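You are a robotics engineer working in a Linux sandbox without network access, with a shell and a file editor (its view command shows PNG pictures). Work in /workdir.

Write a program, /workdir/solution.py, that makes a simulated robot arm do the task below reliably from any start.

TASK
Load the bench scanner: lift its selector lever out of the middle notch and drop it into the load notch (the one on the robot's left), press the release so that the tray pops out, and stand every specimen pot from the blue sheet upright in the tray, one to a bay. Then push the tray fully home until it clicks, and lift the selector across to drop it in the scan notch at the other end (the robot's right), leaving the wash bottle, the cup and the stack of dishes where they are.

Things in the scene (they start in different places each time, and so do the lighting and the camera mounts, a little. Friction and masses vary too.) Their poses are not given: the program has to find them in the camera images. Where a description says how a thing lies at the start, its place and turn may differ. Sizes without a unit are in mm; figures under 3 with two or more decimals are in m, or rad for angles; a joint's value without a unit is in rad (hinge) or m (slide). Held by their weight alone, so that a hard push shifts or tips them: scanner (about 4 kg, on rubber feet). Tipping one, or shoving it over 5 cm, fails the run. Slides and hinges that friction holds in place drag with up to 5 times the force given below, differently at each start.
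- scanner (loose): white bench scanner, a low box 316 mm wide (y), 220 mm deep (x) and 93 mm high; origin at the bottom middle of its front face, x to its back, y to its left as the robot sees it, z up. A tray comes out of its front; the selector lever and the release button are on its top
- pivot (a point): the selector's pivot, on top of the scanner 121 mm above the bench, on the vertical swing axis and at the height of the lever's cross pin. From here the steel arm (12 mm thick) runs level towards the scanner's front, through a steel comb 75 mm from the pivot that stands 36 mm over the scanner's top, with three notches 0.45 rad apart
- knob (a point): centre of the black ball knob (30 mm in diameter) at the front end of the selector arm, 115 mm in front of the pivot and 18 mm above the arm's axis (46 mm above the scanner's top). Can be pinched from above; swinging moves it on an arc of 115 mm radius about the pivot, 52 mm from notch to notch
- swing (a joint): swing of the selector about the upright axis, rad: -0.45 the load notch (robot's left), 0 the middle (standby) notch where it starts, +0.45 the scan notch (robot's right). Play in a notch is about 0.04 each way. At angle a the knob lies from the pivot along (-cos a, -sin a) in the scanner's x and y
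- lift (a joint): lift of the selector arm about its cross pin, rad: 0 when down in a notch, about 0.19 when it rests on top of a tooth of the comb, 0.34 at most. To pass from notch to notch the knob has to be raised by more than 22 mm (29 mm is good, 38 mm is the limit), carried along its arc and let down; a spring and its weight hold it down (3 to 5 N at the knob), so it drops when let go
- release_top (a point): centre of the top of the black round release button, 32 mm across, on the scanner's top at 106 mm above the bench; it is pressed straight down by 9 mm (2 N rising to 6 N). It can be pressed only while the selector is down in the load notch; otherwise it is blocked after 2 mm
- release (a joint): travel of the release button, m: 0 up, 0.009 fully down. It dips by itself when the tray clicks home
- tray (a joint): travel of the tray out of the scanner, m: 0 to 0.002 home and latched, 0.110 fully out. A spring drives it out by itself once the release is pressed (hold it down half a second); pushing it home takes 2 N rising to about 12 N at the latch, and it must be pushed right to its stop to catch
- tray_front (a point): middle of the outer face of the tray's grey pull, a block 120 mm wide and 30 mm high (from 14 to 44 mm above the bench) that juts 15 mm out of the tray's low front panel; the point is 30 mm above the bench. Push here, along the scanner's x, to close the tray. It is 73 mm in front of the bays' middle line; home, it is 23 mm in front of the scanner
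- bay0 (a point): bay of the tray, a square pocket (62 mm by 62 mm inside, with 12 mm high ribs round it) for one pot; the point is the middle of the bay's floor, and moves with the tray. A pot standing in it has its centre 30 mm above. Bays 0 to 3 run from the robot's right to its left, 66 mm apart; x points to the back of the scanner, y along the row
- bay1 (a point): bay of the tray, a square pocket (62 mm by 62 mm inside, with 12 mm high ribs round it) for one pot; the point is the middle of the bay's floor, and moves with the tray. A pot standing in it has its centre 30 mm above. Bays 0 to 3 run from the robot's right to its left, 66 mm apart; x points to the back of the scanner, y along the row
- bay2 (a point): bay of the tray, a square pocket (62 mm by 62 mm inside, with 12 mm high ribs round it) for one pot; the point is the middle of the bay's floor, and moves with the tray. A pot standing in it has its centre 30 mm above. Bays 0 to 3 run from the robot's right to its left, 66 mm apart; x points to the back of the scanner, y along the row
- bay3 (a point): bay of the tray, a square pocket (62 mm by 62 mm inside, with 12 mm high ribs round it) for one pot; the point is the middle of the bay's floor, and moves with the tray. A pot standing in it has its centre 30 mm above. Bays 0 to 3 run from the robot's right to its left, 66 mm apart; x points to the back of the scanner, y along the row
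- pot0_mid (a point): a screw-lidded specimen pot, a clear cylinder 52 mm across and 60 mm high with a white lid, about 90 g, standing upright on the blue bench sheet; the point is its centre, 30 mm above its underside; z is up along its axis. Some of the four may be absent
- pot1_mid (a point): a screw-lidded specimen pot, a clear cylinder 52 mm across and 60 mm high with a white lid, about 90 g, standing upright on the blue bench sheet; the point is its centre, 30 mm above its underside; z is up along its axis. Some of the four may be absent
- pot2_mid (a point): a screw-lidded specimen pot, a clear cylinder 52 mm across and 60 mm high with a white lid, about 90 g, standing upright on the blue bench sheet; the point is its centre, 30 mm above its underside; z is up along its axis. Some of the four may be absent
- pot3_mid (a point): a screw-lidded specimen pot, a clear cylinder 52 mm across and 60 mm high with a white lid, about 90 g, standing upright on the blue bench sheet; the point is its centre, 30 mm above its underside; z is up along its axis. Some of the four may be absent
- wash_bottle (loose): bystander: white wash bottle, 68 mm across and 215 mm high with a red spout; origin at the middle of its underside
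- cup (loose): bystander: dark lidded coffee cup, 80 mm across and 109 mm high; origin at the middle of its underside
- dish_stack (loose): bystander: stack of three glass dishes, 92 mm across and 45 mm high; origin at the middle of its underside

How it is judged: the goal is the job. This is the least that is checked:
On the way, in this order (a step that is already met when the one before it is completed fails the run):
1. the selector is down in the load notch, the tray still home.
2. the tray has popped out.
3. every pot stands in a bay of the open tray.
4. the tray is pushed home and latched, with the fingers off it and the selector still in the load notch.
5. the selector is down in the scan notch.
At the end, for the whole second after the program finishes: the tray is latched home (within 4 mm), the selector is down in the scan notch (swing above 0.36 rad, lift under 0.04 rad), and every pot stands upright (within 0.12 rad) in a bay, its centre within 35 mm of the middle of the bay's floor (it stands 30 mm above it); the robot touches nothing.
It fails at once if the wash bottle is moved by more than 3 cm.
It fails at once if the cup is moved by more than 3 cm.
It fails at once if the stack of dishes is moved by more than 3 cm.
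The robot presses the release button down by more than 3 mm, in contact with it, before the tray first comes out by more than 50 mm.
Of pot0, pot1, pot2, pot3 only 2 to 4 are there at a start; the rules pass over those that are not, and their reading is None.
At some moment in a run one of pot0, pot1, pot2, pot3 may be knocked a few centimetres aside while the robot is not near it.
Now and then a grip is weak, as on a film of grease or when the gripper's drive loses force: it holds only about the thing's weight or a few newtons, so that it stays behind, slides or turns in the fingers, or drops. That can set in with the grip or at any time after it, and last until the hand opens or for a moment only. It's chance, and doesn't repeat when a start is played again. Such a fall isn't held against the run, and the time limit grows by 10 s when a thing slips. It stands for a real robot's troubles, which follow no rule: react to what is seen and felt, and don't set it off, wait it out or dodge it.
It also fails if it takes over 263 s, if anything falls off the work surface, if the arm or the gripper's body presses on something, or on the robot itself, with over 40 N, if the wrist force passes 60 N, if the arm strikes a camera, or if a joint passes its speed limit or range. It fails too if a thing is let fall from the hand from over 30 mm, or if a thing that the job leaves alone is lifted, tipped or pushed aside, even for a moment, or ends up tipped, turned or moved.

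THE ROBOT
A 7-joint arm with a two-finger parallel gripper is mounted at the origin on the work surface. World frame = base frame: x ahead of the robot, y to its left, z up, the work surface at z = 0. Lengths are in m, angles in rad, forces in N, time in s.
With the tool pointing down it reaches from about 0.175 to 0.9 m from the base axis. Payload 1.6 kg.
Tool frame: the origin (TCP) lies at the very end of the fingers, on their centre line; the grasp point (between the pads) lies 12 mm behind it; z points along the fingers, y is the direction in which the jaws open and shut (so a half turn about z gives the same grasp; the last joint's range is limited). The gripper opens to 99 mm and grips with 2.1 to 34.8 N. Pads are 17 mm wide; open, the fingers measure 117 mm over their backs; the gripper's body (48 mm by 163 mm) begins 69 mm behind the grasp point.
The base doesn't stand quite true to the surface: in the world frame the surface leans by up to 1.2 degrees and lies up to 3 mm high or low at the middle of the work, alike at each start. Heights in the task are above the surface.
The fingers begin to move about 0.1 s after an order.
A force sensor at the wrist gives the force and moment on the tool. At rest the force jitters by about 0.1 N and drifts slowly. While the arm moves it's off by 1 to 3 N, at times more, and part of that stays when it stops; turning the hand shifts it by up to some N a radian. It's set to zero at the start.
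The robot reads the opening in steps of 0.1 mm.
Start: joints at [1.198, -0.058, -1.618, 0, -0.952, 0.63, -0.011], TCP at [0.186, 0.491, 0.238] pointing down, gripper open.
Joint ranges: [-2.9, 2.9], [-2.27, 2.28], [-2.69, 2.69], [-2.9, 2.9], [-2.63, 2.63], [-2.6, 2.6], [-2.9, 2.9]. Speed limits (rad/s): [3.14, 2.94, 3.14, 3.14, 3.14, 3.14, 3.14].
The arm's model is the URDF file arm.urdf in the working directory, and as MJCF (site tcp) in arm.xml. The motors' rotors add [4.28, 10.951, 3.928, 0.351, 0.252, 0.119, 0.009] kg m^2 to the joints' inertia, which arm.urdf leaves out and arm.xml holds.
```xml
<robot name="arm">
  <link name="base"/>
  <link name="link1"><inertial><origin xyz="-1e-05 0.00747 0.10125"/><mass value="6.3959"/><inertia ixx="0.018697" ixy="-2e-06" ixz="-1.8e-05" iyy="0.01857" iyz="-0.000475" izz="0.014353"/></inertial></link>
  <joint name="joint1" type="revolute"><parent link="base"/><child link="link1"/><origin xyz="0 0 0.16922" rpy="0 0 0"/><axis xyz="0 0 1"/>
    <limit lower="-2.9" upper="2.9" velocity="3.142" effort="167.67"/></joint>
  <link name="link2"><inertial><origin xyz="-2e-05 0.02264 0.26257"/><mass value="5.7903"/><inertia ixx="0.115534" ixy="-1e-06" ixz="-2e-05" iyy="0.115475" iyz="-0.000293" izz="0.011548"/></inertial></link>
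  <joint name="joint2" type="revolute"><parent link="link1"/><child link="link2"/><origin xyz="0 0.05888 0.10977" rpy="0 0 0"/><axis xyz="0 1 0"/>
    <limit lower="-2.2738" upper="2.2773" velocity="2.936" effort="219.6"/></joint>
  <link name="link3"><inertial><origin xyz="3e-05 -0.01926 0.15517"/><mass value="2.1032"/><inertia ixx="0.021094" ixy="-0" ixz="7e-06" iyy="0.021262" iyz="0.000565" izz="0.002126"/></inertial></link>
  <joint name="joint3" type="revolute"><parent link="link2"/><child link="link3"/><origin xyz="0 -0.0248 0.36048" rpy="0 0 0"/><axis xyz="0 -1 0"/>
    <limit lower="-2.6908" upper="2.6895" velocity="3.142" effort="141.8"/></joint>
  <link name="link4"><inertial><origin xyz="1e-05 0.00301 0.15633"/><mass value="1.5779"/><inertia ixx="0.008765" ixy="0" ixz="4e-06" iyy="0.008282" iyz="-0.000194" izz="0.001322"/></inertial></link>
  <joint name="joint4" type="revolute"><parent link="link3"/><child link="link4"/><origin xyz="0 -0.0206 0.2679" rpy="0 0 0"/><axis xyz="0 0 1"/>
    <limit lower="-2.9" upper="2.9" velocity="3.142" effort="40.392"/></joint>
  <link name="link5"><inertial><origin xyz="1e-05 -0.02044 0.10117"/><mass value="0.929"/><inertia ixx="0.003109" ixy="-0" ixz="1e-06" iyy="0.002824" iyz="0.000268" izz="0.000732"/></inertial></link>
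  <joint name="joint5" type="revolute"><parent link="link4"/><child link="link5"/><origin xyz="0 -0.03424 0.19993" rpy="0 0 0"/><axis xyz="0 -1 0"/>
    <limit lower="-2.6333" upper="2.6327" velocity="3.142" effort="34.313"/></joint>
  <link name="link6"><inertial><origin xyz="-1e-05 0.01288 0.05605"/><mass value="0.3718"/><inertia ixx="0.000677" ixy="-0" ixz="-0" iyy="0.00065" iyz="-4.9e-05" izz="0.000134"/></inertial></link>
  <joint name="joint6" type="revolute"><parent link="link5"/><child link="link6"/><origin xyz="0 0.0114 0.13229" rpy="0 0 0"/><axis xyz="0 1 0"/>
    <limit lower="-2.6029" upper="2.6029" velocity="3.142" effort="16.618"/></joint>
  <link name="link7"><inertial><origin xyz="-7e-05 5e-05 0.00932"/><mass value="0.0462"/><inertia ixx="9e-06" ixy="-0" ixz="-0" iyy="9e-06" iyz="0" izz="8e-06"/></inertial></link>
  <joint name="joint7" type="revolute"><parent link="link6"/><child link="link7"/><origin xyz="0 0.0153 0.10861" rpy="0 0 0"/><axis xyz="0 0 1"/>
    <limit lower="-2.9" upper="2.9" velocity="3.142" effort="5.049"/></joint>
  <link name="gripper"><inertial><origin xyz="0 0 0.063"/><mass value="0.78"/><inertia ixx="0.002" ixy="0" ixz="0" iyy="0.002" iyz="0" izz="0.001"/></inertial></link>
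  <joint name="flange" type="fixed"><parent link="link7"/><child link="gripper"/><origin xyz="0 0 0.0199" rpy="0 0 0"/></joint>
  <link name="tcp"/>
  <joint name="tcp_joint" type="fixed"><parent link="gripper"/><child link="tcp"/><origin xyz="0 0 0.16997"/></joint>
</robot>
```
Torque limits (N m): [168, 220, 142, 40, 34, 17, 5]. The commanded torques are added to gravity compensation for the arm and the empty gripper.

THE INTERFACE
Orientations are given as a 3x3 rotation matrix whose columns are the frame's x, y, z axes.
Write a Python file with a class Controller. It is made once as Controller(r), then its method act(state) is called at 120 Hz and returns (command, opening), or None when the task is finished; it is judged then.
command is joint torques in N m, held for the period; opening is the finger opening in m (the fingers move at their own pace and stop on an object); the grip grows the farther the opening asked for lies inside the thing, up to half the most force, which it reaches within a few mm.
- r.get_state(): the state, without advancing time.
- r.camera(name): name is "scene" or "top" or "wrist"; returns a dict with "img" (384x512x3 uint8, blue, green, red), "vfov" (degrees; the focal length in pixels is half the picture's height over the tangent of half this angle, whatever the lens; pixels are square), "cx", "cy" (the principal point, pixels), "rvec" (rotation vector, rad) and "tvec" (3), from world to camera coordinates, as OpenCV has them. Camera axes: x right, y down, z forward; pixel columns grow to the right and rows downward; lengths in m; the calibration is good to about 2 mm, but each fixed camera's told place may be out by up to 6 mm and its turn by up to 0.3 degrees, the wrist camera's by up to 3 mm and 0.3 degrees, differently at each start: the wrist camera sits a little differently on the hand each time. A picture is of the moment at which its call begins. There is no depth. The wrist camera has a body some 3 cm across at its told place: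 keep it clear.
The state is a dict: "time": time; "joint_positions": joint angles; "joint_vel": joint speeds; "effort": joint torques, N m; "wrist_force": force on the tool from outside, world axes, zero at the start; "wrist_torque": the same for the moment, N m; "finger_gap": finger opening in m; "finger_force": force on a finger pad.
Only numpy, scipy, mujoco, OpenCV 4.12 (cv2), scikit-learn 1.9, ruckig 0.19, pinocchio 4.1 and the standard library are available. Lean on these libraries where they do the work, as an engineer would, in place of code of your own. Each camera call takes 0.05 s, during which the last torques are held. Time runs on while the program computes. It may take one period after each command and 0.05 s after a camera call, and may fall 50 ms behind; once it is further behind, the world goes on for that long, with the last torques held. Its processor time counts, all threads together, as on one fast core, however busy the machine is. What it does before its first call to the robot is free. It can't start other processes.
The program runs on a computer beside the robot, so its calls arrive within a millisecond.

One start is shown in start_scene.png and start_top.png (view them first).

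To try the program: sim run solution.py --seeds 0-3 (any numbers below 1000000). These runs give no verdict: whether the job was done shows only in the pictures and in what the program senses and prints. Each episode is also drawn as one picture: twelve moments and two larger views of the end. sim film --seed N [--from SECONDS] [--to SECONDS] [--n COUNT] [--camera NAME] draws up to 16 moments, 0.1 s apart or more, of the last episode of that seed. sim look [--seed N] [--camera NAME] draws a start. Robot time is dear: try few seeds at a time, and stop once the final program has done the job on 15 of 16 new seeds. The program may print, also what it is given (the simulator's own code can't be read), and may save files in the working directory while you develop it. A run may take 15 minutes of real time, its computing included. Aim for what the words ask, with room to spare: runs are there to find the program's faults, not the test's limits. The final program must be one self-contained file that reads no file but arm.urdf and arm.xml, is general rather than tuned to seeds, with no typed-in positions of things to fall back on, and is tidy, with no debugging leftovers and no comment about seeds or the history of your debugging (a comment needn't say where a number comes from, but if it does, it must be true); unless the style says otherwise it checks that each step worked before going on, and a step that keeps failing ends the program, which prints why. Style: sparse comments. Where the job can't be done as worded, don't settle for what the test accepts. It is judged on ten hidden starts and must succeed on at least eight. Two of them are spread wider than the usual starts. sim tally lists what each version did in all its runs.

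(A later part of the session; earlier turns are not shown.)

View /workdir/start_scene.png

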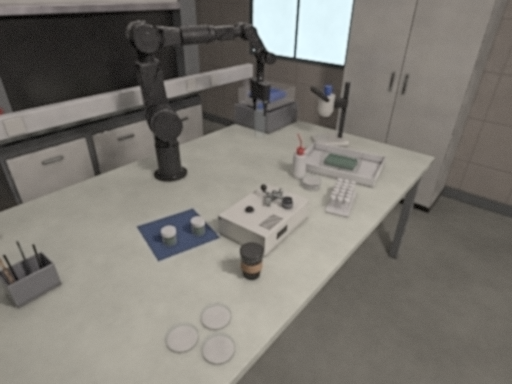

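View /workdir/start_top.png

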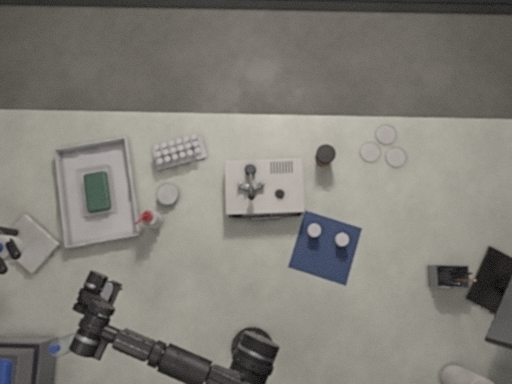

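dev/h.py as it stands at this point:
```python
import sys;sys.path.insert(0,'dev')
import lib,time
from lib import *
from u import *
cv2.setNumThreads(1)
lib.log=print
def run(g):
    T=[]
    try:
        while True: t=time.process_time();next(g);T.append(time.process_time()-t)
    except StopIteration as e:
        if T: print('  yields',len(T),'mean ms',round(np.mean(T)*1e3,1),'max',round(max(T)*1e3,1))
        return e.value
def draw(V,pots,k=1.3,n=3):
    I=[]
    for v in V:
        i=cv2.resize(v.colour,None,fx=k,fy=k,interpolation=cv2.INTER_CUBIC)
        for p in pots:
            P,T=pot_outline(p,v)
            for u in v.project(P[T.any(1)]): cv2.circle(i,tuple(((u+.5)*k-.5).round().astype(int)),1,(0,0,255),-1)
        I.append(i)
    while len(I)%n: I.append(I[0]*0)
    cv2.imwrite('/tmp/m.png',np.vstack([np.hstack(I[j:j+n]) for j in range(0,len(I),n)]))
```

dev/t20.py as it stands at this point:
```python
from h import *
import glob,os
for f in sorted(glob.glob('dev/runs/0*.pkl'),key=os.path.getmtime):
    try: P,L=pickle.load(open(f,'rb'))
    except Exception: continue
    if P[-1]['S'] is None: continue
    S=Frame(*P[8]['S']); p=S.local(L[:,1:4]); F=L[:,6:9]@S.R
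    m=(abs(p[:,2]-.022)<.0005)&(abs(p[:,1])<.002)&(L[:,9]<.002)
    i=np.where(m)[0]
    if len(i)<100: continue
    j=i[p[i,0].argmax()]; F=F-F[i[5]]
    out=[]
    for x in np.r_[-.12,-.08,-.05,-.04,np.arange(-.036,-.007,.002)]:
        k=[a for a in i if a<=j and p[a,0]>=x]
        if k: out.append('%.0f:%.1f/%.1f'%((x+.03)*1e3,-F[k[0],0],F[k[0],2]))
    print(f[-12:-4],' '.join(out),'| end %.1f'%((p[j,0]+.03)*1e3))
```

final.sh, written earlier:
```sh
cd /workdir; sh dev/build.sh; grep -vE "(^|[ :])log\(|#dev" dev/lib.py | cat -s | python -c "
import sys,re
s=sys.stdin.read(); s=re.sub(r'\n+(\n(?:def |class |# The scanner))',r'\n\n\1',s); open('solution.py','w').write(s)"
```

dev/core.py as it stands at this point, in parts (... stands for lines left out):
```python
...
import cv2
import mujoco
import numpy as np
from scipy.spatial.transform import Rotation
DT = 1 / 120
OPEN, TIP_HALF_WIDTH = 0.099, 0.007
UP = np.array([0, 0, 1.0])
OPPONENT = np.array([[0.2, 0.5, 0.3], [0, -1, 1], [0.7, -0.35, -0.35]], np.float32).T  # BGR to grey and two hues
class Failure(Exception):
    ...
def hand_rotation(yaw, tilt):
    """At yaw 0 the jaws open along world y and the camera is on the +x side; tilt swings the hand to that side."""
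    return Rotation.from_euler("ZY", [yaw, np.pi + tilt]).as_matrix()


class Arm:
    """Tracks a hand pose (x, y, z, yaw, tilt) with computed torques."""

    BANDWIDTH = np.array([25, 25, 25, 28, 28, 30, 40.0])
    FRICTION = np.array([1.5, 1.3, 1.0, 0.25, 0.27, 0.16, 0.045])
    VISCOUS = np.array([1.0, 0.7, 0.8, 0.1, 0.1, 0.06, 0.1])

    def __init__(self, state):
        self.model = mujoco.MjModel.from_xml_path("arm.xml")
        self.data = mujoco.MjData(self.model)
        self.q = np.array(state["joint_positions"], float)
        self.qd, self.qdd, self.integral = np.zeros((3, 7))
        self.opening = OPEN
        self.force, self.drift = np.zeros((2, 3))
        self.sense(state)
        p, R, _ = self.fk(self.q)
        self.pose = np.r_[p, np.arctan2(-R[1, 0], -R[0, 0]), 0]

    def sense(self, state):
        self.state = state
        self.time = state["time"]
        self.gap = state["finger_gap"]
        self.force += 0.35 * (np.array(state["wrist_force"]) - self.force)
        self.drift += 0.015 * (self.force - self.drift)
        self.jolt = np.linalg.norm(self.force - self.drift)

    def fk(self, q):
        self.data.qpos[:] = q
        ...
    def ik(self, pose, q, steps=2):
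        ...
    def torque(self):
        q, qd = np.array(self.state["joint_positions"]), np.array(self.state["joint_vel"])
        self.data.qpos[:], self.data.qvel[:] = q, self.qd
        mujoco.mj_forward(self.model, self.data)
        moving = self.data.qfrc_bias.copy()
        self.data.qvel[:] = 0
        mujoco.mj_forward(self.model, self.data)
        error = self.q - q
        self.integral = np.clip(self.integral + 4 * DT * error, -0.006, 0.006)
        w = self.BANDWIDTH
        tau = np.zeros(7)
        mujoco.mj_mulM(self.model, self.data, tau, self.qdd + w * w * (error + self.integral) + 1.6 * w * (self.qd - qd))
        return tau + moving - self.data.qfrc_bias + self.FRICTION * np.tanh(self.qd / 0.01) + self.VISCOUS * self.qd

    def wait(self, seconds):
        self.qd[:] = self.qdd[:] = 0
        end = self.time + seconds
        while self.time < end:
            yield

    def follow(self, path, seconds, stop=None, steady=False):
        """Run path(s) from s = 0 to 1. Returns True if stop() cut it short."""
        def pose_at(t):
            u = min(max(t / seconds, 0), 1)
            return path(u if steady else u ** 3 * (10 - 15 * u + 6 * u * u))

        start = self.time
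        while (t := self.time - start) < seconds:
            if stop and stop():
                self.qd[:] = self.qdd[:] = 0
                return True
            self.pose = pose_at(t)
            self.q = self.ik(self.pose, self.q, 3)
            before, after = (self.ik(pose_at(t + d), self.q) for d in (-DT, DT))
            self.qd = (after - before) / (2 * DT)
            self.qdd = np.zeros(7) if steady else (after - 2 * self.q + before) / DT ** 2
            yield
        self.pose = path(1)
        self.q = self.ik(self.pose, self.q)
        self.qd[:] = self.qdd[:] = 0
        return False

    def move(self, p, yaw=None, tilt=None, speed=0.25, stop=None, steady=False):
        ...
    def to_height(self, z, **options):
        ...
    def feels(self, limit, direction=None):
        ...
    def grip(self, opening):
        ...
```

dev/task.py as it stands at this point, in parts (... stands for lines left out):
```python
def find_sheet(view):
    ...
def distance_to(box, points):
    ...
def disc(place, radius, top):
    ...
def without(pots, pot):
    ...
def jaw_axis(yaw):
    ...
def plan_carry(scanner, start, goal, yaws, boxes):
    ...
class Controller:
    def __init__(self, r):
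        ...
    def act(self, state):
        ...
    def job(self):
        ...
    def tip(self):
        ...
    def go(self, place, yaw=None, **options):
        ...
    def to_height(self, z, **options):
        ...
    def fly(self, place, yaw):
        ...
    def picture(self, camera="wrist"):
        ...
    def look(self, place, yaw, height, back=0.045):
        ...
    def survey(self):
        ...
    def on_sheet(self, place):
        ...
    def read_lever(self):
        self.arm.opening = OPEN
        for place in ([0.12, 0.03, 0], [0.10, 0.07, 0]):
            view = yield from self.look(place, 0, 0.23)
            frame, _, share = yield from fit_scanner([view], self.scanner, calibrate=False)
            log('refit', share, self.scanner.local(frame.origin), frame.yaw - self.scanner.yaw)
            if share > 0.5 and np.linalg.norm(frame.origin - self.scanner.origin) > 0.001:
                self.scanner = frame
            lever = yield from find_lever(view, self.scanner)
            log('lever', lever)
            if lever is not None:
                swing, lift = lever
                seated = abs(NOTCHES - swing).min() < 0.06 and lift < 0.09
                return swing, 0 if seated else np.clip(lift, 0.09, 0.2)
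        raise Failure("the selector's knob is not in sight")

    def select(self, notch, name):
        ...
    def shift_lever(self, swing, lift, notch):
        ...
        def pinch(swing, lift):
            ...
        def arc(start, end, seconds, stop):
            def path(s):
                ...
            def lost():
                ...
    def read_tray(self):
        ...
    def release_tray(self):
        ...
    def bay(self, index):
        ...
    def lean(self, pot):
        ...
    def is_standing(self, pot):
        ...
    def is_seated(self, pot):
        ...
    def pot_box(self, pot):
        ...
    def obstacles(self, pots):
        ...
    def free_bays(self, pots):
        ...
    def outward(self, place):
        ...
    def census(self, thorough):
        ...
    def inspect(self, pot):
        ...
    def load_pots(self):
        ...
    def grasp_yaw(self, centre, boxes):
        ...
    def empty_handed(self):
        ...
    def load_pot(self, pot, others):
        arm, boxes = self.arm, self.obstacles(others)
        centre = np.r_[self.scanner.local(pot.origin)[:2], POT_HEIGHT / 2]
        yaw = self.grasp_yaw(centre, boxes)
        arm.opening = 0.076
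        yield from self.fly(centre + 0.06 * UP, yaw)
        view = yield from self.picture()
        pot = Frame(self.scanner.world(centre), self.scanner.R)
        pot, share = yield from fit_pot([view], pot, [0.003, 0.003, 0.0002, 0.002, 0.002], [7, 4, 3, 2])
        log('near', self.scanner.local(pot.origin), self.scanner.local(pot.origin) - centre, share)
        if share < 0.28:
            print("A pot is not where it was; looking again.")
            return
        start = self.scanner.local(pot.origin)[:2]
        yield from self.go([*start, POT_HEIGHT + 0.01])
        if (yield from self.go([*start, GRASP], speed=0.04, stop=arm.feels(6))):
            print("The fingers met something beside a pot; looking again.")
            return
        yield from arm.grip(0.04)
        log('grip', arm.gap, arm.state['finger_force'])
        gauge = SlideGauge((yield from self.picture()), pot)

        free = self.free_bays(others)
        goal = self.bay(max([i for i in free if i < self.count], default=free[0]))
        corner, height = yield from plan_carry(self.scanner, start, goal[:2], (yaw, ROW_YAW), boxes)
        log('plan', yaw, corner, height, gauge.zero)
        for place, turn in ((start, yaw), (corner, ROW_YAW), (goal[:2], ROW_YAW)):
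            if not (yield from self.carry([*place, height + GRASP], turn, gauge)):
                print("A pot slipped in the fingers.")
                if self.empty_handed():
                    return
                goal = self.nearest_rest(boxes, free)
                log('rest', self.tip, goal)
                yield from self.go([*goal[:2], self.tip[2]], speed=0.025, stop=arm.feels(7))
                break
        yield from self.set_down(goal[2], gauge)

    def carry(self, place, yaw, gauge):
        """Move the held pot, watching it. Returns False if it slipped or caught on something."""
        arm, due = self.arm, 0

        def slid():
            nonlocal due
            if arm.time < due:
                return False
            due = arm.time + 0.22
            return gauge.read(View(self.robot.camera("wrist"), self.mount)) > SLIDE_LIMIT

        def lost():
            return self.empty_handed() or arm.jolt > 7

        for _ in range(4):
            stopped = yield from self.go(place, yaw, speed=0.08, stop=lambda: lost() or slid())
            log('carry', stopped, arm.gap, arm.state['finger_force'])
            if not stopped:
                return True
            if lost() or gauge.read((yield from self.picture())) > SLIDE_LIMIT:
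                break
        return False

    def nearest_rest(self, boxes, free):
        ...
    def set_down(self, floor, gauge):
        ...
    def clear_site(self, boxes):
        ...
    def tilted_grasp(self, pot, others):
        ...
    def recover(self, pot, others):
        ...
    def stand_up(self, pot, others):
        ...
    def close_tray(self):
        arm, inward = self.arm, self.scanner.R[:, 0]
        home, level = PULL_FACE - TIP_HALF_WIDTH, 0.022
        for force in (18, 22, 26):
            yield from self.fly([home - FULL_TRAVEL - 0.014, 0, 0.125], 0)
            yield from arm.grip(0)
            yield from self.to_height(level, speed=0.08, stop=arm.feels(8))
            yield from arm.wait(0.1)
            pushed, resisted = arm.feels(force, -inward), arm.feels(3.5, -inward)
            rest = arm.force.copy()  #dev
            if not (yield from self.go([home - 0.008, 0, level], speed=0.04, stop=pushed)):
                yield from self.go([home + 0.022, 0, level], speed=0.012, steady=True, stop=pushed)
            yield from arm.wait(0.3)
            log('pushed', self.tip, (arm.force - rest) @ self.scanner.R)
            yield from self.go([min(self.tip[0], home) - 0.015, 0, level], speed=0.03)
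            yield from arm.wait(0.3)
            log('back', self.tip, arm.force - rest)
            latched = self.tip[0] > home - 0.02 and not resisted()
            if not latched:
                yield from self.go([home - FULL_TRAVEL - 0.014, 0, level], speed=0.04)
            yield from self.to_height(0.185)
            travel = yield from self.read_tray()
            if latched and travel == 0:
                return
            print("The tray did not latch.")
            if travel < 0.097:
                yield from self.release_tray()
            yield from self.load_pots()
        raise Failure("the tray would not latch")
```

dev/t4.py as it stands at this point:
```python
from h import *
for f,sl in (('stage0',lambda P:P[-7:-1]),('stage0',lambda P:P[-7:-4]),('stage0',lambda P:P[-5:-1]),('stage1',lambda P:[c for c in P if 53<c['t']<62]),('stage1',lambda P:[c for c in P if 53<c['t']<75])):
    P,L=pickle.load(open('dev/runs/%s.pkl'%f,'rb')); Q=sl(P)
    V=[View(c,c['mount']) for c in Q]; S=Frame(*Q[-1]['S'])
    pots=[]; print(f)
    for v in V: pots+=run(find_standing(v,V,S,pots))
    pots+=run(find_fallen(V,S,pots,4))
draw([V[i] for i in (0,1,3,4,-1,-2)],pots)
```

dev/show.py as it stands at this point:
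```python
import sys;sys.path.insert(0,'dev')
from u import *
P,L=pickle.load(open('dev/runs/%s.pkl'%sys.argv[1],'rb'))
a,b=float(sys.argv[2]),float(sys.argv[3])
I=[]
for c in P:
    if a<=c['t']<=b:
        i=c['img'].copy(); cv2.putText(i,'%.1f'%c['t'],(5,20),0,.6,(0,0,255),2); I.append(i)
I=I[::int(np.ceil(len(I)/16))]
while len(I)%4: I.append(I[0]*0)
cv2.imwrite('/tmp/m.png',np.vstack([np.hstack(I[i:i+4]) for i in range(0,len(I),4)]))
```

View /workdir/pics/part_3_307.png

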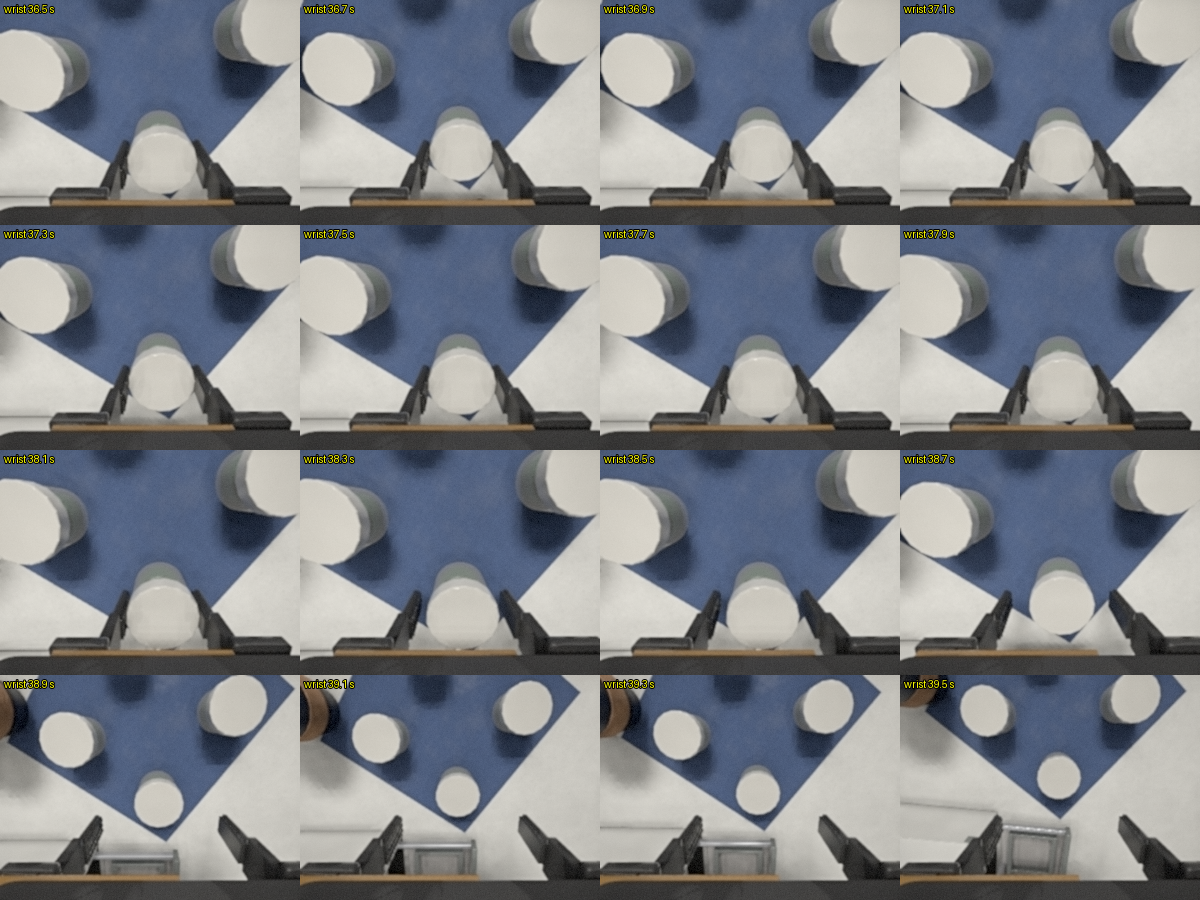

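```bash
cd /workdir && python - <<'E'
import re
def sub(f,a,b):
    s=open(f).read(); assert s.count(a)==1,(a,s.count(a)); open(f,'w').write(s.replace(a,b))
c='dev/core.py'; t='dev/task.py'
sub(c,"""    VISCOUS = np.array([1.0, 0.7, 0.8, 0.1, 0.1, 0.06, 0.1])
""","""    VISCOUS = np.array([1.0, 0.7, 0.8, 0.1, 0.1, 0.06, 0.1])
    YIELD_FORCE = 25
""")
sub(c,"self.force, self.drift = np.zeros((2, 3))","self.force, self.drift, self.give = np.zeros((3, 3))")
sub(c,"""        self.jolt = np.linalg.norm(self.force - self.drift)
""","""        self.jolt = np.linalg.norm(self.force - self.drift)
        excess = max(0, np.linalg.norm(self.force) - self.YIELD_FORCE) * unit(self.force)
        self.give += DT * (excess / 150 - 2 * self.give)  # the hand gives way to any hard push
""")
sub(c,"""        self.data.qpos[:], self.data.qvel[:] = q, self.qd
""","""        error = self.q - q + np.linalg.lstsq(self.fk(q)[2], np.r_[self.give, 0, 0, 0], rcond=0.01)[0]
        self.data.qvel[:] = self.qd
""")
sub(c,"""        error = self.q - q
        self.integral""","""        self.integral""")
sub(c,"""    def follow(self""","""    def coast(self):
        \"\"\"Brake to rest without springing back to where the stop was called.\"\"\"
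        for _ in range(14):
            yield
            self.pose[:3] = self.fk(self.state["joint_positions"])[0]
            self.q = self.ik(self.pose, self.q)

    def follow(self""")
sub(t,"""        for place, turn in ((start, yaw), (corner, ROW_YAW), (goal[:2], ROW_YAW)):
            if not (yield from self.carry([*place, height + GRASP], turn, gauge)):""","""        for place, turn, speed in ((start, yaw, 0.03), (corner, ROW_YAW, 0.08), (goal[:2], ROW_YAW, 0.08)):
            if not (yield from self.carry([*place, height + GRASP], turn, speed, gauge)):""")
sub(t,"def carry(self, place, yaw, gauge)","def carry(self, place, yaw, speed, gauge)")
sub(t,"self.go(place, yaw, speed=0.08, stop=lambda","self.go(place, yaw, speed=speed, stop=lambda")
sub(t,"""                return True
            if lost() or gauge.read((yield from self.picture())) > SLIDE_LIMIT:""","""                return True
            caught = lost()
            yield from arm.coast()
            if caught or gauge.read((yield from self.picture())) > SLIDE_LIMIT or self.empty_handed():""")
sub(t,"""            frame, _, share = yield from fit_scanner([view], self.scanner, calibrate=False)
""","""            fits = []
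            for shove in (0, 0.005, 0.010, 0.016):
                fits.append((yield from fit_scanner([view], self.scanner.shifted([shove, 0, 0, 0, 0, 0]), False)))
            frame, _, share = max(fits, key=lambda fit: fit[2])
""")
sub(t,"if share > 0.5 and np.linalg.norm(frame.origin","if share > 0.4 and np.linalg.norm(frame.origin")
sub(t,"""        arm, inward = self.arm, self.scanner.R[:, 0]
""","""        \"\"\"The push ends just past the tray's stop, since the scanner's feet hold little more than the latch takes.\"\"\"
        arm, inward = self.arm, self.scanner.R[:, 0]
""")
sub(t,"for force in (18, 22, 26):","for force, beyond in ((15, 0.005), (19, 0.009), (23, 0.014)):")
sub(t,"self.go([home + 0.022, 0, level], speed=0.012","self.go([home + beyond, 0, level], speed=0.012")
sub(t,"""            print("The tray did not latch.")
""","""            print("The tray did not latch.")
            yield from self.select(LOAD, "load")
""")
E
sh dev/final.sh
cat > dev/t21.py <<'E'
from h import *
def run(g):
    try:
        while True: next(g)
    except StopIteration as e: return e.value
for f in ('047afa8b','0444cf5f'):
    P,L=pickle.load(open('dev/runs/%s.pkl'%f,'rb'))
    for c in P[-2:]:
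        v=View(c,c['mount']); S=Frame(*c['S'])
        fits=[run(fit_scanner([v],S.shifted([s,0,0,0,0,0]),False)) for s in (0,.005,.01,.016)]
        F,_,sh=max(fits,key=lambda f:f[2])
        print([round(f[2],2) for f in fits],S.local(F.origin),F.yaw-S.yaw,run(find_lever(v,F)))
E
python dev/t21.py
```

```text
[np.float64(0.25), np.float64(0.24), np.float64(0.5), np.float64(0.52)] [ 0.0188 -0.0021 -0.    ] 0.004959484158215455 [-0.4498  0.0211]
[np.float64(0.13), np.float64(0.12), np.float64(0.15), np.float64(0.39)] [ 0.0187 -0.0027  0.    ] 0.006589042442826376 [-0.4565  0.0217]
[np.float64(0.28), np.float64(0.5), np.float64(0.51), np.float64(0.5)] [0.0121 0.0026 0.    ] -0.007916034850593223 [-0.4501  0.0073]
[np.float64(0.13), np.float64(0.33), np.float64(0.33), np.float64(0.34)] [0.0122 0.0025 0.    ] -0.0075980503291678825 [-0.4494  0.0067]
```

```bash
cd /workdir && sed -i 's/if share > 0.4 and np.linalg.norm(frame.origin/if share > 0.33 and np.linalg.norm(frame.origin/' dev/task.py && sh dev/final.sh && (sed 's/((15, 0.005), (19, 0.009)/((15, -0.006), (19, 0.009)/' dev/run.py; cat dev/inj.py; echo 'INJ=[(lambda p,g: pot(g) and .0342<p[2]<.04 and _C[0].arm.qd.any(),.054,.5),(lambda p,g: pot(g) and .055<p[2]<.06,.054,.1),(lambda p,g: pot(g) and .062<p[2]<.066,.054,.1)]') > dev/run_s.py && sim run dev/run_s.py --seeds 303 | grep -v standing; sim run dev/run.py --seeds 300 | tail -22; python dev/t20.py | tail -2
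```

```text
seed 303: ran (204.47 s)
  peaks (forces smoothed over 0.04 s; joint_speed as a share of its limit): {'wrist_N': 19.82, 'joint_speed': 0.59}
  printed:
    10.6 scanner 0.8087 0.8938 [ 0.5148 -0.0058  0.0006] -0.6667 [0.0026 0.0014 1.    ] [-0.0011  0.0014  0.     -0.0045 -0.0015 -0.0016]
    10.6 pots 3 [ 0.2433 -0.3445 -0.0013] 3 cups [[0.3013, 0.3013, -0.0105, -0.0105, 0.046, 0.109]]
    13.0 refit 0.7423 [ 0.0003 -0.0001  0.    ] -0.0005
    13.1 lever [ 0.0037 -0.002 ]
    14.5 pinch 0.029 17.4001
    16.6 carried False 0.029 [-6.8454  4.9823 -3.2167]
    20.0 refit 0.75 [ 0.0003 -0.      0.    ] -0.0007
    20.1 lever [-0.4519  0.0066]
    23.6 pressed [ 0.075  -0.06    0.0962] [-4.9425 -0.9292 11.7121]
    26.3    tray scores 1.0 0.111 [0.5  0.61 0.58 0.52 0.34 0.34 0.41 0.47 0.42 0.48 0.46 0.43 0.44 0.49]
    26.3 travel 0.11
    26.3    tray scores 1.0 0.111 [0.5  0.61 0.58 0.52 0.34 0.34 0.41 0.47 0.42 0.48 0.46 0.43 0.44 0.49]
    33.2 census 3 3
    35.7 near [ 0.1747 -0.4004  0.03  ] [-0.0003 -0.0007 -0.    ] 0.6136
    37.2 grip 0.0517 17.3983
    37.5 plan -1.5708 [-0.06 -0.16] 0.037 0.001
    37.6 INJECT [ 0.1747 -0.4004  0.0342]
    37.9 carry True 0.054 0.0
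    A pot slipped in the fingers.
    38.3 rest [ 0.1754 -0.4006  0.0468] [ 0.1754 -0.4006  0.    ]
    38.4 down 0.0123
    47.4 census 3 3
    49.8 near [ 0.1755 -0.4005  0.03  ] [-0.0004 -0.0009 -0.    ] 0.5909
    51.4 grip 0.0517 17.3985
    51.6 plan -1.5708 [-0.06 -0.16] 0.037 0.001
    52.3 INJECT [ 0.1755 -0.4005  0.0553]
    52.5 carry True 0.0508 0.0
    A pot slipped in the fingers.
    61.1 census 3 3
    63.6 near [ 0.267  -0.2917  0.03  ] [-0.0009 -0.0011 -0.    ] 0.7045
    65.1 grip 0.0517 17.3974
    65.4 plan -1.5708 [-0.06 -0.18] 0.037 0.002
    65.9 carry True 0.0519 2.5406
    A pot slipped in the fingers.
    66.2 rest [ 0.2682 -0.2918  0.0469] [ 0.2682 -0.2918  0.    ]
    67.3 down -0.006
    76.0 census 3 3
    78.4 near [ 0.2682 -0.2917  0.03  ] [-0.0008 -0.0005 -0.    ] 0.7045
    80.0 grip 0.0517 17.3975
    80.2 plan -1.5708 [-0.06 -0.18] 0.037 0.003
    81.0 INJECT [ 0.2682 -0.2917  0.0622]
    81.3 carry True 0.0469 0.0
    A pot slipped in the fingers.
    89.6 census 3 3
    92.0 near [ 0.1921 -0.4004  0.03  ] [-0.0002 -0.0008 -0.    ] 0.6364
    93.6 grip 0.0517 17.3986
    93.8 plan -1.5708 [-0.06 -0.16] 0.037 0.001
    95.1 carry False 0.0517 17.3962
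    99.5 carry False 0.0517 17.396
    101.9 carry False 0.0517 17.3961
    103.1 down 0.0007
    111.0 census 3 2
    113.4 near [ 0.2886 -0.291   0.03  ] [-0.0001 -0.0037 -0.    ] 0.75
    115.0 grip 0.0517 17.3974
    115.2 plan -1.5708 [-0.06 -0.18] 0.037 0.003
    116.5 carry False 0.0517 17.3964
    121.1 carry False 0.0517 17.3961
    122.9 carry False 0.0517 17.396
    124.1 down 0.0012
    131.7 census 3 1
    134.2 near [ 0.2868 -0.398   0.03  ] [ 0.0001 -0.0008  0.    ] 0.7727
    135.7 grip 0.0517 17.3981
    136.0 plan -1.5708 [-0.06 -0.16] 0.037 0.001
    137.2 carry False 0.0517 17.3962
    142.4 carry False 0.0517 17.3962
    143.2 carry False 0.0517 17.396
    144.4 down 0.0012
    149.2 census 3 0
    151.7 inspect [-0.0596 -0.0319  0.0417] [-0.0056 -0.0103  0.9999] 0.8873 True [[0.87, 0.01], [0.77, 0.01], [0.89, 0.01], [0.86, 0.01], [0.79, 0.09]]
    154.0 inspect [-0.0591 -0.0981  0.0424] [-0.0211 -0.0015  0.9998] 0.875 True [[0.85, 0.01], [0.86, 0.01], [0.85, 0.01], [0.82, 0.05], [0.88, 0.02]]
    156.7 inspect [-0.0595  0.0337  0.0417] [-0.0123 -0.0082  0.9999] 0.726 True [[0.73, 0.01], [0.62, 0.13], [0.6, 0.05], [0.59, 0.27], [0.64, 0.1]]
    162.8 pushed [-0.036  0.     0.022] [-6.9977  1.7846 -7.5753]
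    163.6 back [-0.051 -0.     0.022] [-4.7451  4.1756 -0.8635]
    167.7    tray scores 1.0 0.111 [0.54 0.63 0.63 0.56 0.35 0.34 0.39 0.45 0.41 0.43 0.39 0.4  0.42 0.47]
    167.7 travel 0.11
    167.7    tray scores 1.0 0.111 [0.54 0.63 0.63 0.56 0.35 0.34 0.39 0.45 0.41 0.43 0.39 0.4  0.42 0.47]
    The tray did not latch.
    169.3 refit 0.75 [ 0.0001 -0.      0.    ] -0.0006
    169.4 lever [-0.4511  0.0086]
    175.7 census 3 0
    179.4 inspect [-0.0599 -0.032   0.0417] [-0.013  -0.0076  0.9999] 0.8889 True [[0.88, 0.02], [0.63, 0.17], [0.89, 0.02], [0.89, 0.01], [0.81, 0.04]]
    181.8 inspect [-0.0599 -0.0981  0.0423] [-0.0123 -0.0048  0.9999] 0.8611 True [[0.86, 0.01], [0.83, 0.01], [0.86, 0.01], [0.85, 0.01], [0.8, 0.06]]
    184.5 inspect [-0.06    0.0337  0.0415] [-0.0143 -0.0057  0.9999] 0.7639 True [[0.76, 0.02], [0.57, 0.12], [0.76, 0.02], [0.67, 0.05], [0.75, 0.02]]
    191.4 pushed [-0.0258  0.      0.022 ] [-16.9868   6.9978   2.3092]
    192.3 back [-0.045  0.     0.022] [ 0.1209 -0.0722  0.1408]
    193.8 travel 0
    195.4 refit 0.7462 [ 0.0002 -0.      0.    ] -0.0008
    195.5 lever [-0.4513  0.0079]
    197.0 pinch 0.029 17.4003
    199.7 carried False 0.029 [ 2.0625 -1.8294 -7.5553]
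    203.1 refit 0.7385 [ 0.0002 -0.      0.    ] -0.0005
    203.2 lever [ 0.4488 -0.0052]
    Done at 203 s: 3 pots loaded, tray latched, selector in the scan notch.
    dev/runs/04310025.pkl
seed 303 drawn, picture: /workdir/pics/film_38_303.png
1 run
    84.8 carry False 0.0517 17.3936
    86.0 down 0.0012
    90.1   standing [-0.0598 -0.0316  0.0418] [-0.0058 -0.0219  0.9997] 0.8143 2
    90.2   standing [-0.0612  0.0333  0.0418] [0.0361 0.0093 0.9993] 0.76 2
    90.4   standing [-0.06   -0.0983  0.0416] [-0.0033 -0.0005  1.    ] 0.7976 2
    90.7 census 3 0
    93.2 inspect [-0.0596 -0.0318  0.0417] [-0.013  -0.0156  0.9998] 0.8028 True [[0.8, 0.02], [0.75, 0.11], [0.68, 0.11], [0.76, 0.02], [0.72, 0.06]]
    95.7 inspect [-0.0591  0.0336  0.0421] [-0.0315 -0.0058  0.9995] 0.7297 True [[0.73, 0.03], [0.6, 0.22], [0.64, 0.07], [0.58, 0.24], [0.73, 0.03]]
    98.1 inspect [-0.0595 -0.0979  0.0421] [-0.0158 -0.0107  0.9998] 0.8333 True [[0.82, 0.02], [0.81, 0.1], [0.81, 0.02], [0.83, 0.06], [0.83, 0.02]]
    105.3 pushed [-0.025  0.     0.022] [-10.6191   1.6984  -3.3274]
    106.2 back [-0.045  0.     0.022] [ 0.2299 -0.0659 -0.0485]
    107.7 travel 0
    109.3 refit 0.5615 [ 0.0037 -0.0007 -0.    ] -0.0003
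    109.5 lever [-0.4485  0.0236]
    111.0 pinch 0.029 17.3999
    113.7 carried False 0.029 [ 4.9732  0.4476 -7.6204]
    117.0 refit 0.6077 [-0.0001 -0.0002 -0.    ] 0.0016
    117.1 lever [0.4485 0.0098]
    Done at 117 s: 3 pots loaded, tray latched, selector in the scan notch.
    dev/runs/047afa8b.pkl
seed 300 drawn, picture: /workdir/pics/film_39_300.png
1 run
04310025 -90:3.8/0.1 -50:5.4/-2.0 -20:8.6/-3.8 -10:7.7/-6.9 -6:7.9/-7.8 -4:7.8/-8.3 -2:7.3/-7.7 0:11.6/-5.2 2:15.1/-2.2 4:18.4/1.1 | end 4.2
047afa8b -90:3.3/0.1 -50:5.2/-1.0 -20:8.4/-0.0 -10:7.1/-2.3 -6:7.5/-3.5 -4:7.4/-3.9 -2:6.9/-4.8 0:10.7/-3.7 2:12.3/-2.4 4:12.7/-1.4 | end 5.0
```

```bash
cd /workdir && md5sum solution.py && sim run solution.py --seeds 400-403
```

```text
2465cfa6319a2cfca9d66e765b64e3ac  solution.py
seed 400: ran (113.11 s)
  peaks (forces smoothed over 0.04 s; joint_speed as a share of its limit): {'wrist_N': 15.41, 'joint_speed': 0.59}
  printed:
    Done at 112 s: 3 pots loaded, tray latched, selector in the scan notch.
seed 401: ran (93.27 s)
  peaks (forces smoothed over 0.04 s; joint_speed as a share of its limit): {'wrist_N': 19.33, 'joint_speed': 0.6}
  printed:
    Done at 92 s: 2 pots loaded, tray latched, selector in the scan notch.
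seed 402: ran (111.77 s)
  peaks (forces smoothed over 0.04 s; joint_speed as a share of its limit): {'wrist_N': 15.33, 'joint_speed': 0.58}
  printed:
    Done at 110 s: 3 pots loaded, tray latched, selector in the scan notch.
seed 403: ran (134.06 s)
  peaks (forces smoothed over 0.04 s; joint_speed as a share of its limit): {'wrist_N': 15.04, 'joint_speed': 0.59}
  printed:
    Done at 133 s: 4 pots loaded, tray latched, selector in the scan notch.
seed 400 drawn, picture: /workdir/pics/film_43_400.png
seed 401 drawn, picture: /workdir/pics/film_43_401.png
seed 402 drawn, picture: /workdir/pics/film_43_402.png
seed 403 drawn, picture: /workdir/pics/film_43_403.png
4 run
```

```bash
cd /workdir && sim run solution.py --seeds 404-407; cat > dev/ends.py <<'E'
import sys,glob,cv2,numpy as np,os
I=[]
for s in sys.argv[1:]:
    f=max(glob.glob('pics/film_*_%s.png'%s),key=os.path.getmtime); i=cv2.imread(f)
    e=cv2.resize(i[675:],None,fx=.66,fy=.66,interpolation=cv2.INTER_AREA); cv2.putText(e,s,(150,30),0,.9,(0,0,255),2); I.append(e)
cv2.imwrite('/tmp/m.png',np.vstack([np.hstack(I[j:j+2]) for j in range(0,len(I),2)]))
E
python dev/ends.py 400 401 402 403 404 405 406 407
```

View /tmp/m.png

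```text
seed 404: ran (131.44 s)
  peaks (forces smoothed over 0.04 s; joint_speed as a share of its limit): {'wrist_N': 16.18, 'joint_speed': 0.58}
  printed:
    Done at 130 s: 4 pots loaded, tray latched, selector in the scan notch.
seed 405: ran (134.67 s)
  peaks (forces smoothed over 0.04 s; joint_speed as a share of its limit): {'wrist_N': 18.88, 'joint_speed': 0.59}
  printed:
    Done at 133 s: 4 pots loaded, tray latched, selector in the scan notch.
seed 406: ran (88.02 s)
  peaks (forces smoothed over 0.04 s; joint_speed as a share of its limit): {'wrist_N': 17.23, 'joint_speed': 0.58}
  printed:
    Done at 87 s: 2 pots loaded, tray latched, selector in the scan notch.
seed 407: ran (133.03 s)
  peaks (forces smoothed over 0.04 s; joint_speed as a share of its limit): {'wrist_N': 16.22, 'joint_speed': 0.63}
  printed:
    Done at 132 s: 4 pots loaded, tray latched, selector in the scan notch.
seed 404 drawn, picture: /workdir/pics/film_47_404.png
seed 405 drawn, picture: /workdir/pics/film_47_405.png
seed 406 drawn, picture: /workdir/pics/film_47_406.png
seed 407 drawn, picture: /workdir/pics/film_47_407.png
4 run
```

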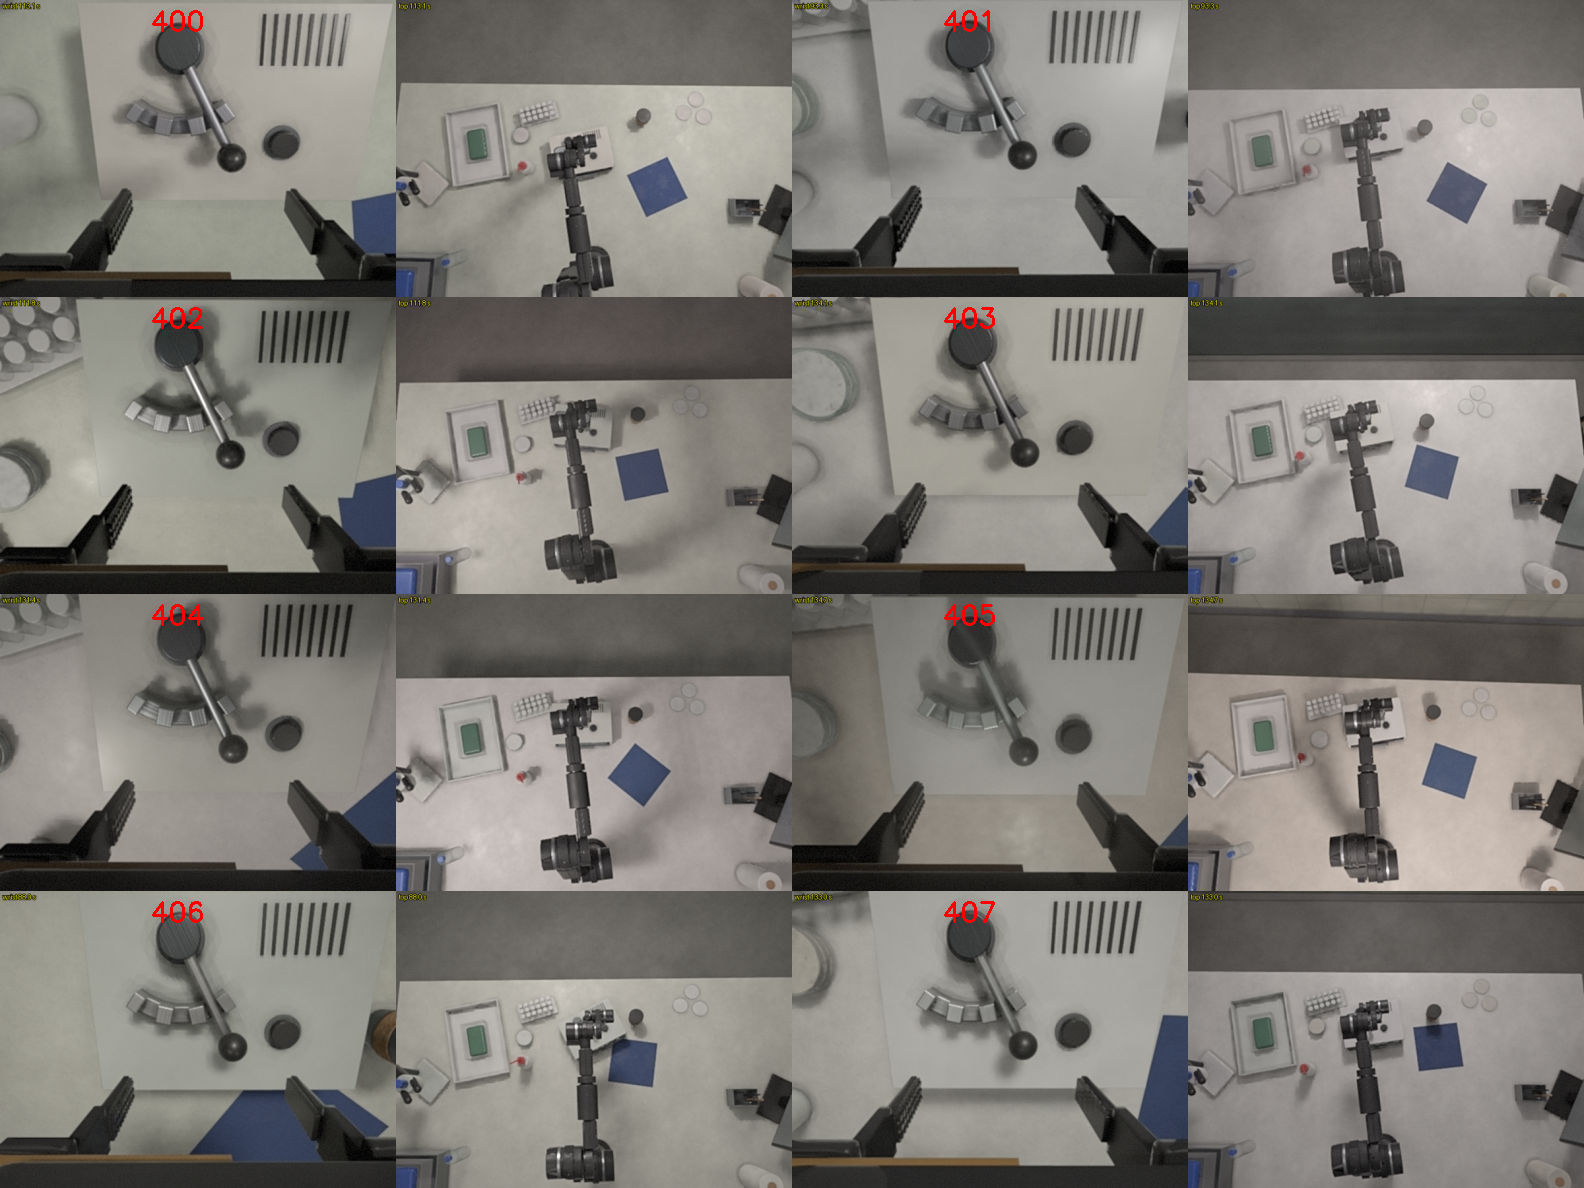

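```bash
cd /workdir && sim run solution.py --seeds 408-411
```

```text
seed 408: ran (150.6 s)
  peaks (forces smoothed over 0.04 s; joint_speed as a share of its limit): {'wrist_N': 15.69, 'joint_speed': 0.58}
  printed:
    A pot slipped in the fingers.
    Done at 149 s: 4 pots loaded, tray latched, selector in the scan notch.
seed 409: ran (109.06 s)
  peaks (forces smoothed over 0.04 s; joint_speed as a share of its limit): {'wrist_N': 15.96, 'joint_speed': 0.59}
  printed:
    Done at 108 s: 3 pots loaded, tray latched, selector in the scan notch.
seed 410: ran (132.3 s)
  peaks (forces smoothed over 0.04 s; joint_speed as a share of its limit): {'wrist_N': 15.41, 'joint_speed': 0.58}
  printed:
    Done at 131 s: 4 pots loaded, tray latched, selector in the scan notch.
seed 411: ran (90.18 s)
  peaks (forces smoothed over 0.04 s; joint_speed as a share of its limit): {'wrist_N': 17.81, 'joint_speed': 0.58}
  printed:
    Done at 89 s: 2 pots loaded, tray latched, selector in the scan notch.
seed 408 drawn, picture: /workdir/pics/film_51_408.png
seed 409 drawn, picture: /workdir/pics/film_51_409.png
seed 410 drawn, picture: /workdir/pics/film_51_410.png
seed 411 drawn, picture: /workdir/pics/film_51_411.png
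4 run
```

```bash
cd /workdir && sim run solution.py --seeds 412-415; python dev/ends.py 408 409 410 411 412 413 414 415; sim tally | tail -4
```

View /tmp/m.png

```text
seed 412: ran (132.17 s)
  peaks (forces smoothed over 0.04 s; joint_speed as a share of its limit): {'wrist_N': 19.36, 'joint_speed': 0.58}
  printed:
    Done at 131 s: 4 pots loaded, tray latched, selector in the scan notch.
seed 413: ran (90.0 s)
  peaks (forces smoothed over 0.04 s; joint_speed as a share of its limit): {'wrist_N': 17.29, 'joint_speed': 0.58}
  printed:
    Done at 89 s: 2 pots loaded, tray latched, selector in the scan notch.
seed 414: ran (117.52 s)
  peaks (forces smoothed over 0.04 s; joint_speed as a share of its limit): {'wrist_N': 15.84, 'joint_speed': 0.58}
  printed:
    Done at 116 s: 3 pots loaded, tray latched, selector in the scan notch.
seed 415: ran (88.77 s)
  peaks (forces smoothed over 0.04 s; joint_speed as a share of its limit): {'wrist_N': 14.95, 'joint_speed': 0.59}
  printed:
    Done at 87 s: 2 pots loaded, tray latched, selector in the scan notch.
seed 412 drawn, picture: /workdir/pics/film_55_412.png
seed 413 drawn, picture: /workdir/pics/film_55_413.png
seed 414 drawn, picture: /workdir/pics/film_55_414.png
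seed 415 drawn, picture: /workdir/pics/film_55_415.png
4 run
version 18, dev/run.py: 2 runs, on seeds 300-301; peak wrist force 22 N, highest fall 0 mm, largest shift of a thing to be left alone 0 mm
version 19, dev/run_s.py: 1 runs, on seeds 303; peak wrist force 20 N, highest fall 18 mm, largest shift of a thing to be left alone 0 mm
version 20, dev/run.py: 1 runs, on seeds 300; peak wrist force 15 N, highest fall 0 mm, largest shift of a thing to be left alone 0 mm
version 21, solution.py as it stands: 16 runs, on seeds 400-415; peak wrist force 19 N, highest fall 0 mm, largest shift of a thing to be left alone 0 mm
```

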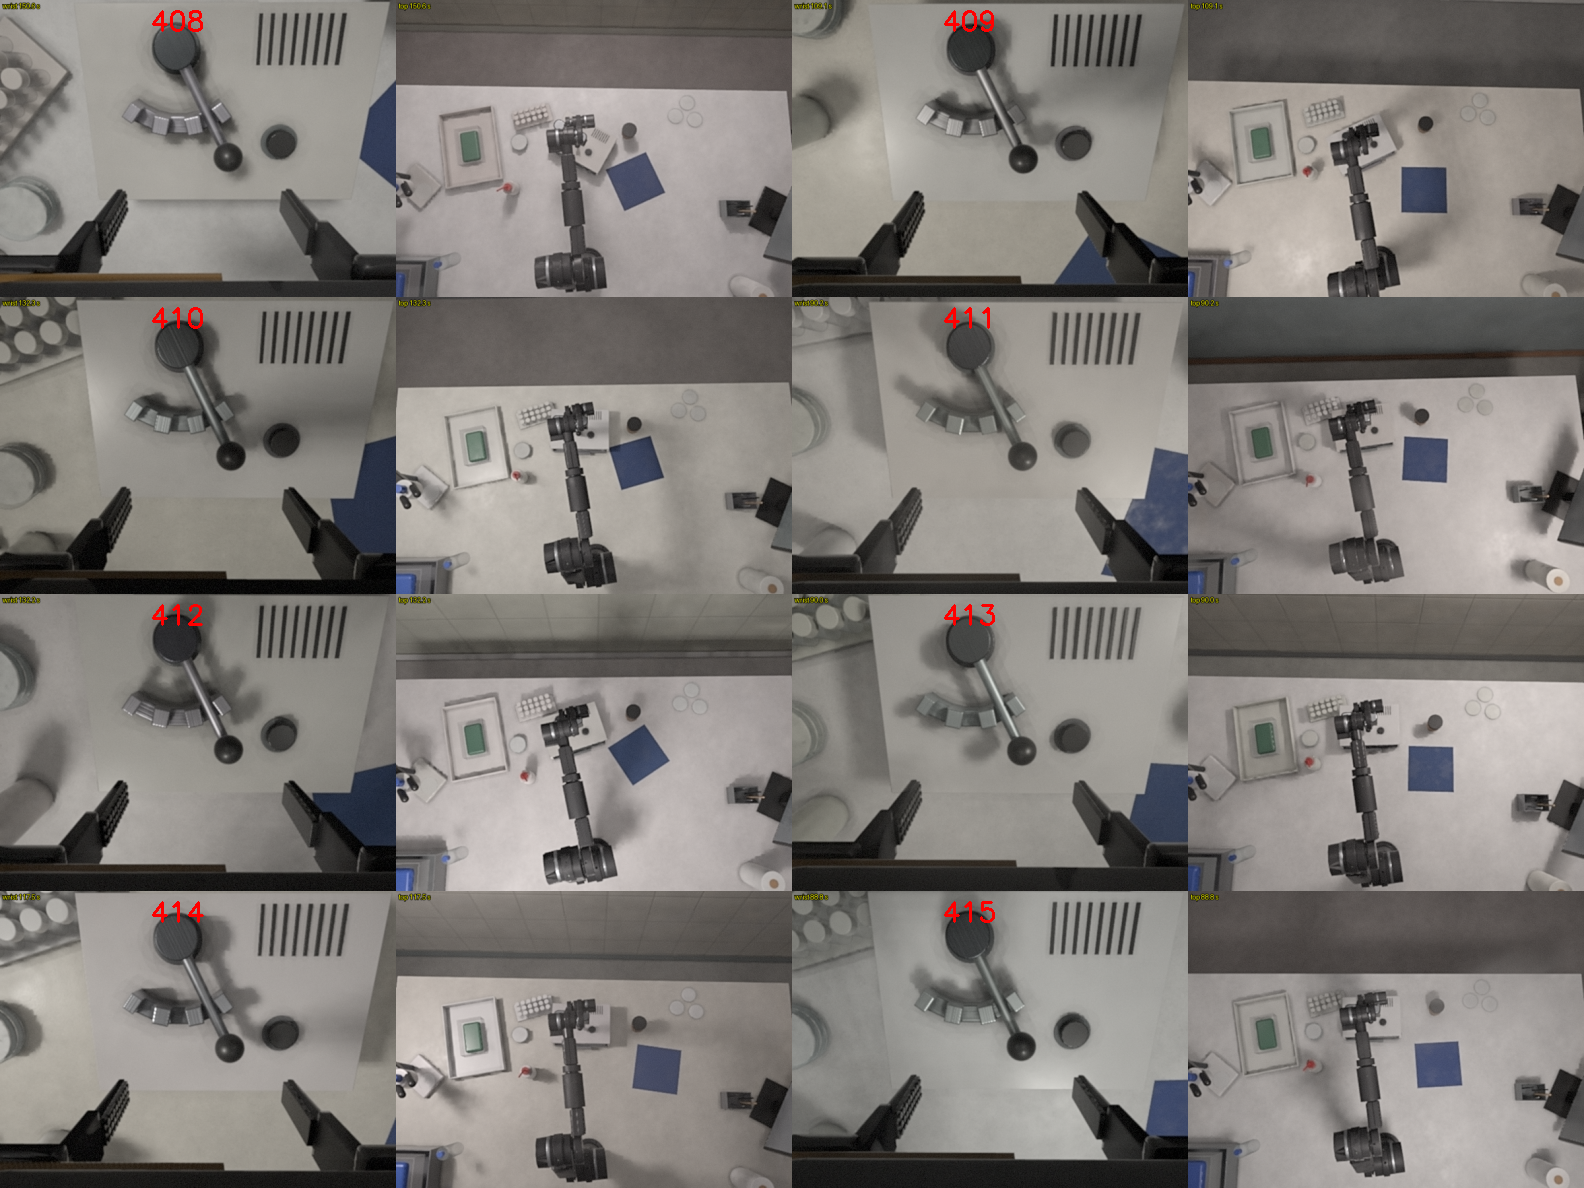

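```bash
cd /workdir && md5sum solution.py; wc -l solution.py; grep -nE "#|log\(|seed|open\(|pickle|^import|^from|print\(" solution.py; python -m pyflakes solution.py 2>&1 | head; python - <<'E'
import ast,re
s=open('solution.py').read(); t=ast.parse(s)
n={x.name for x in ast.walk(t) if isinstance(x,(ast.FunctionDef,ast.ClassDef))}|{x.id for x in ast.walk(t) if isinstance(x,ast.Name) and isinstance(x.ctx,ast.Store)}
print([k for k in n if len(re.findall(r'\b%s\b'%k,s))<2])
E
```

```text
2465cfa6319a2cfca9d66e765b64e3ac  solution.py
1096 solution.py
5:import cv2
6:import mujoco
7:import numpy as np
8:from scipy.spatial.transform import Rotation
13:OPPONENT = np.array([[0.2, 0.5, 0.3], [0, -1, 1], [0.7, -0.35, -0.35]], np.float32).T  # BGR to grey and two hues
52:        self.give += DT * (excess / 150 - 2 * self.give)  # the hand gives way to any hard push
225:        light = profile ** 2  # the lens blurs light, not grey values
286:# The scanner's shape, in its own frame.
300:RAISED = 0.265  # the lift that raises the knob 29 mm
305:ROW_YAW = -np.pi / 2  # jaws across the row of bays
308:LID, CONTENTS = (LID_RADIUS, 0.015, 0.030), (0.0235, -0.029, -0.002)  # radius, bottom and top about the pot's centre
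310:GRASP = 0.034  # fingertips above a pot's base
311:LEFT_LIMIT = HALF_WIDTH  # nothing to the left of the scanner is taken for a pot
312:SLANT, STEEPEST_TILT = 1.1, 1.27  # a hand tilted straight towards the base would cross a wrist singularity
378:        return np.mean(np.log((outer + 10) / (inner + 10)))
390:    profile = np.log(view.plan(scanner, [-0.07, -0.15, RIB_TOP], [0.035, 0.3], 0.001).mean(1) + 10)
512:            ratios.append(np.clip(np.log((lid + 1) / (glass + 1)), -0.2, 0.2))
653:            print(f"Stopped at {self.arm.time:.0f} s: {reason}.")
664:        print(f"Done at {self.arm.time:.0f} s: {self.count} pots loaded, tray latched, selector in the scan notch.")
666:    # Places and yaws below are in the scanner's frame, whose z = 0 is the bench.
782:                print("The knob slipped or caught; trying again.")
904:                    print("A pot is leaning or has fallen; standing it up.")
944:            print("A pot is not where it was; looking again.")
949:            print("The fingers met something beside a pot; looking again.")
959:                print("A pot slipped in the fingers.")
1091:            print("The tray did not latch.")
['Controller', 'act']
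```

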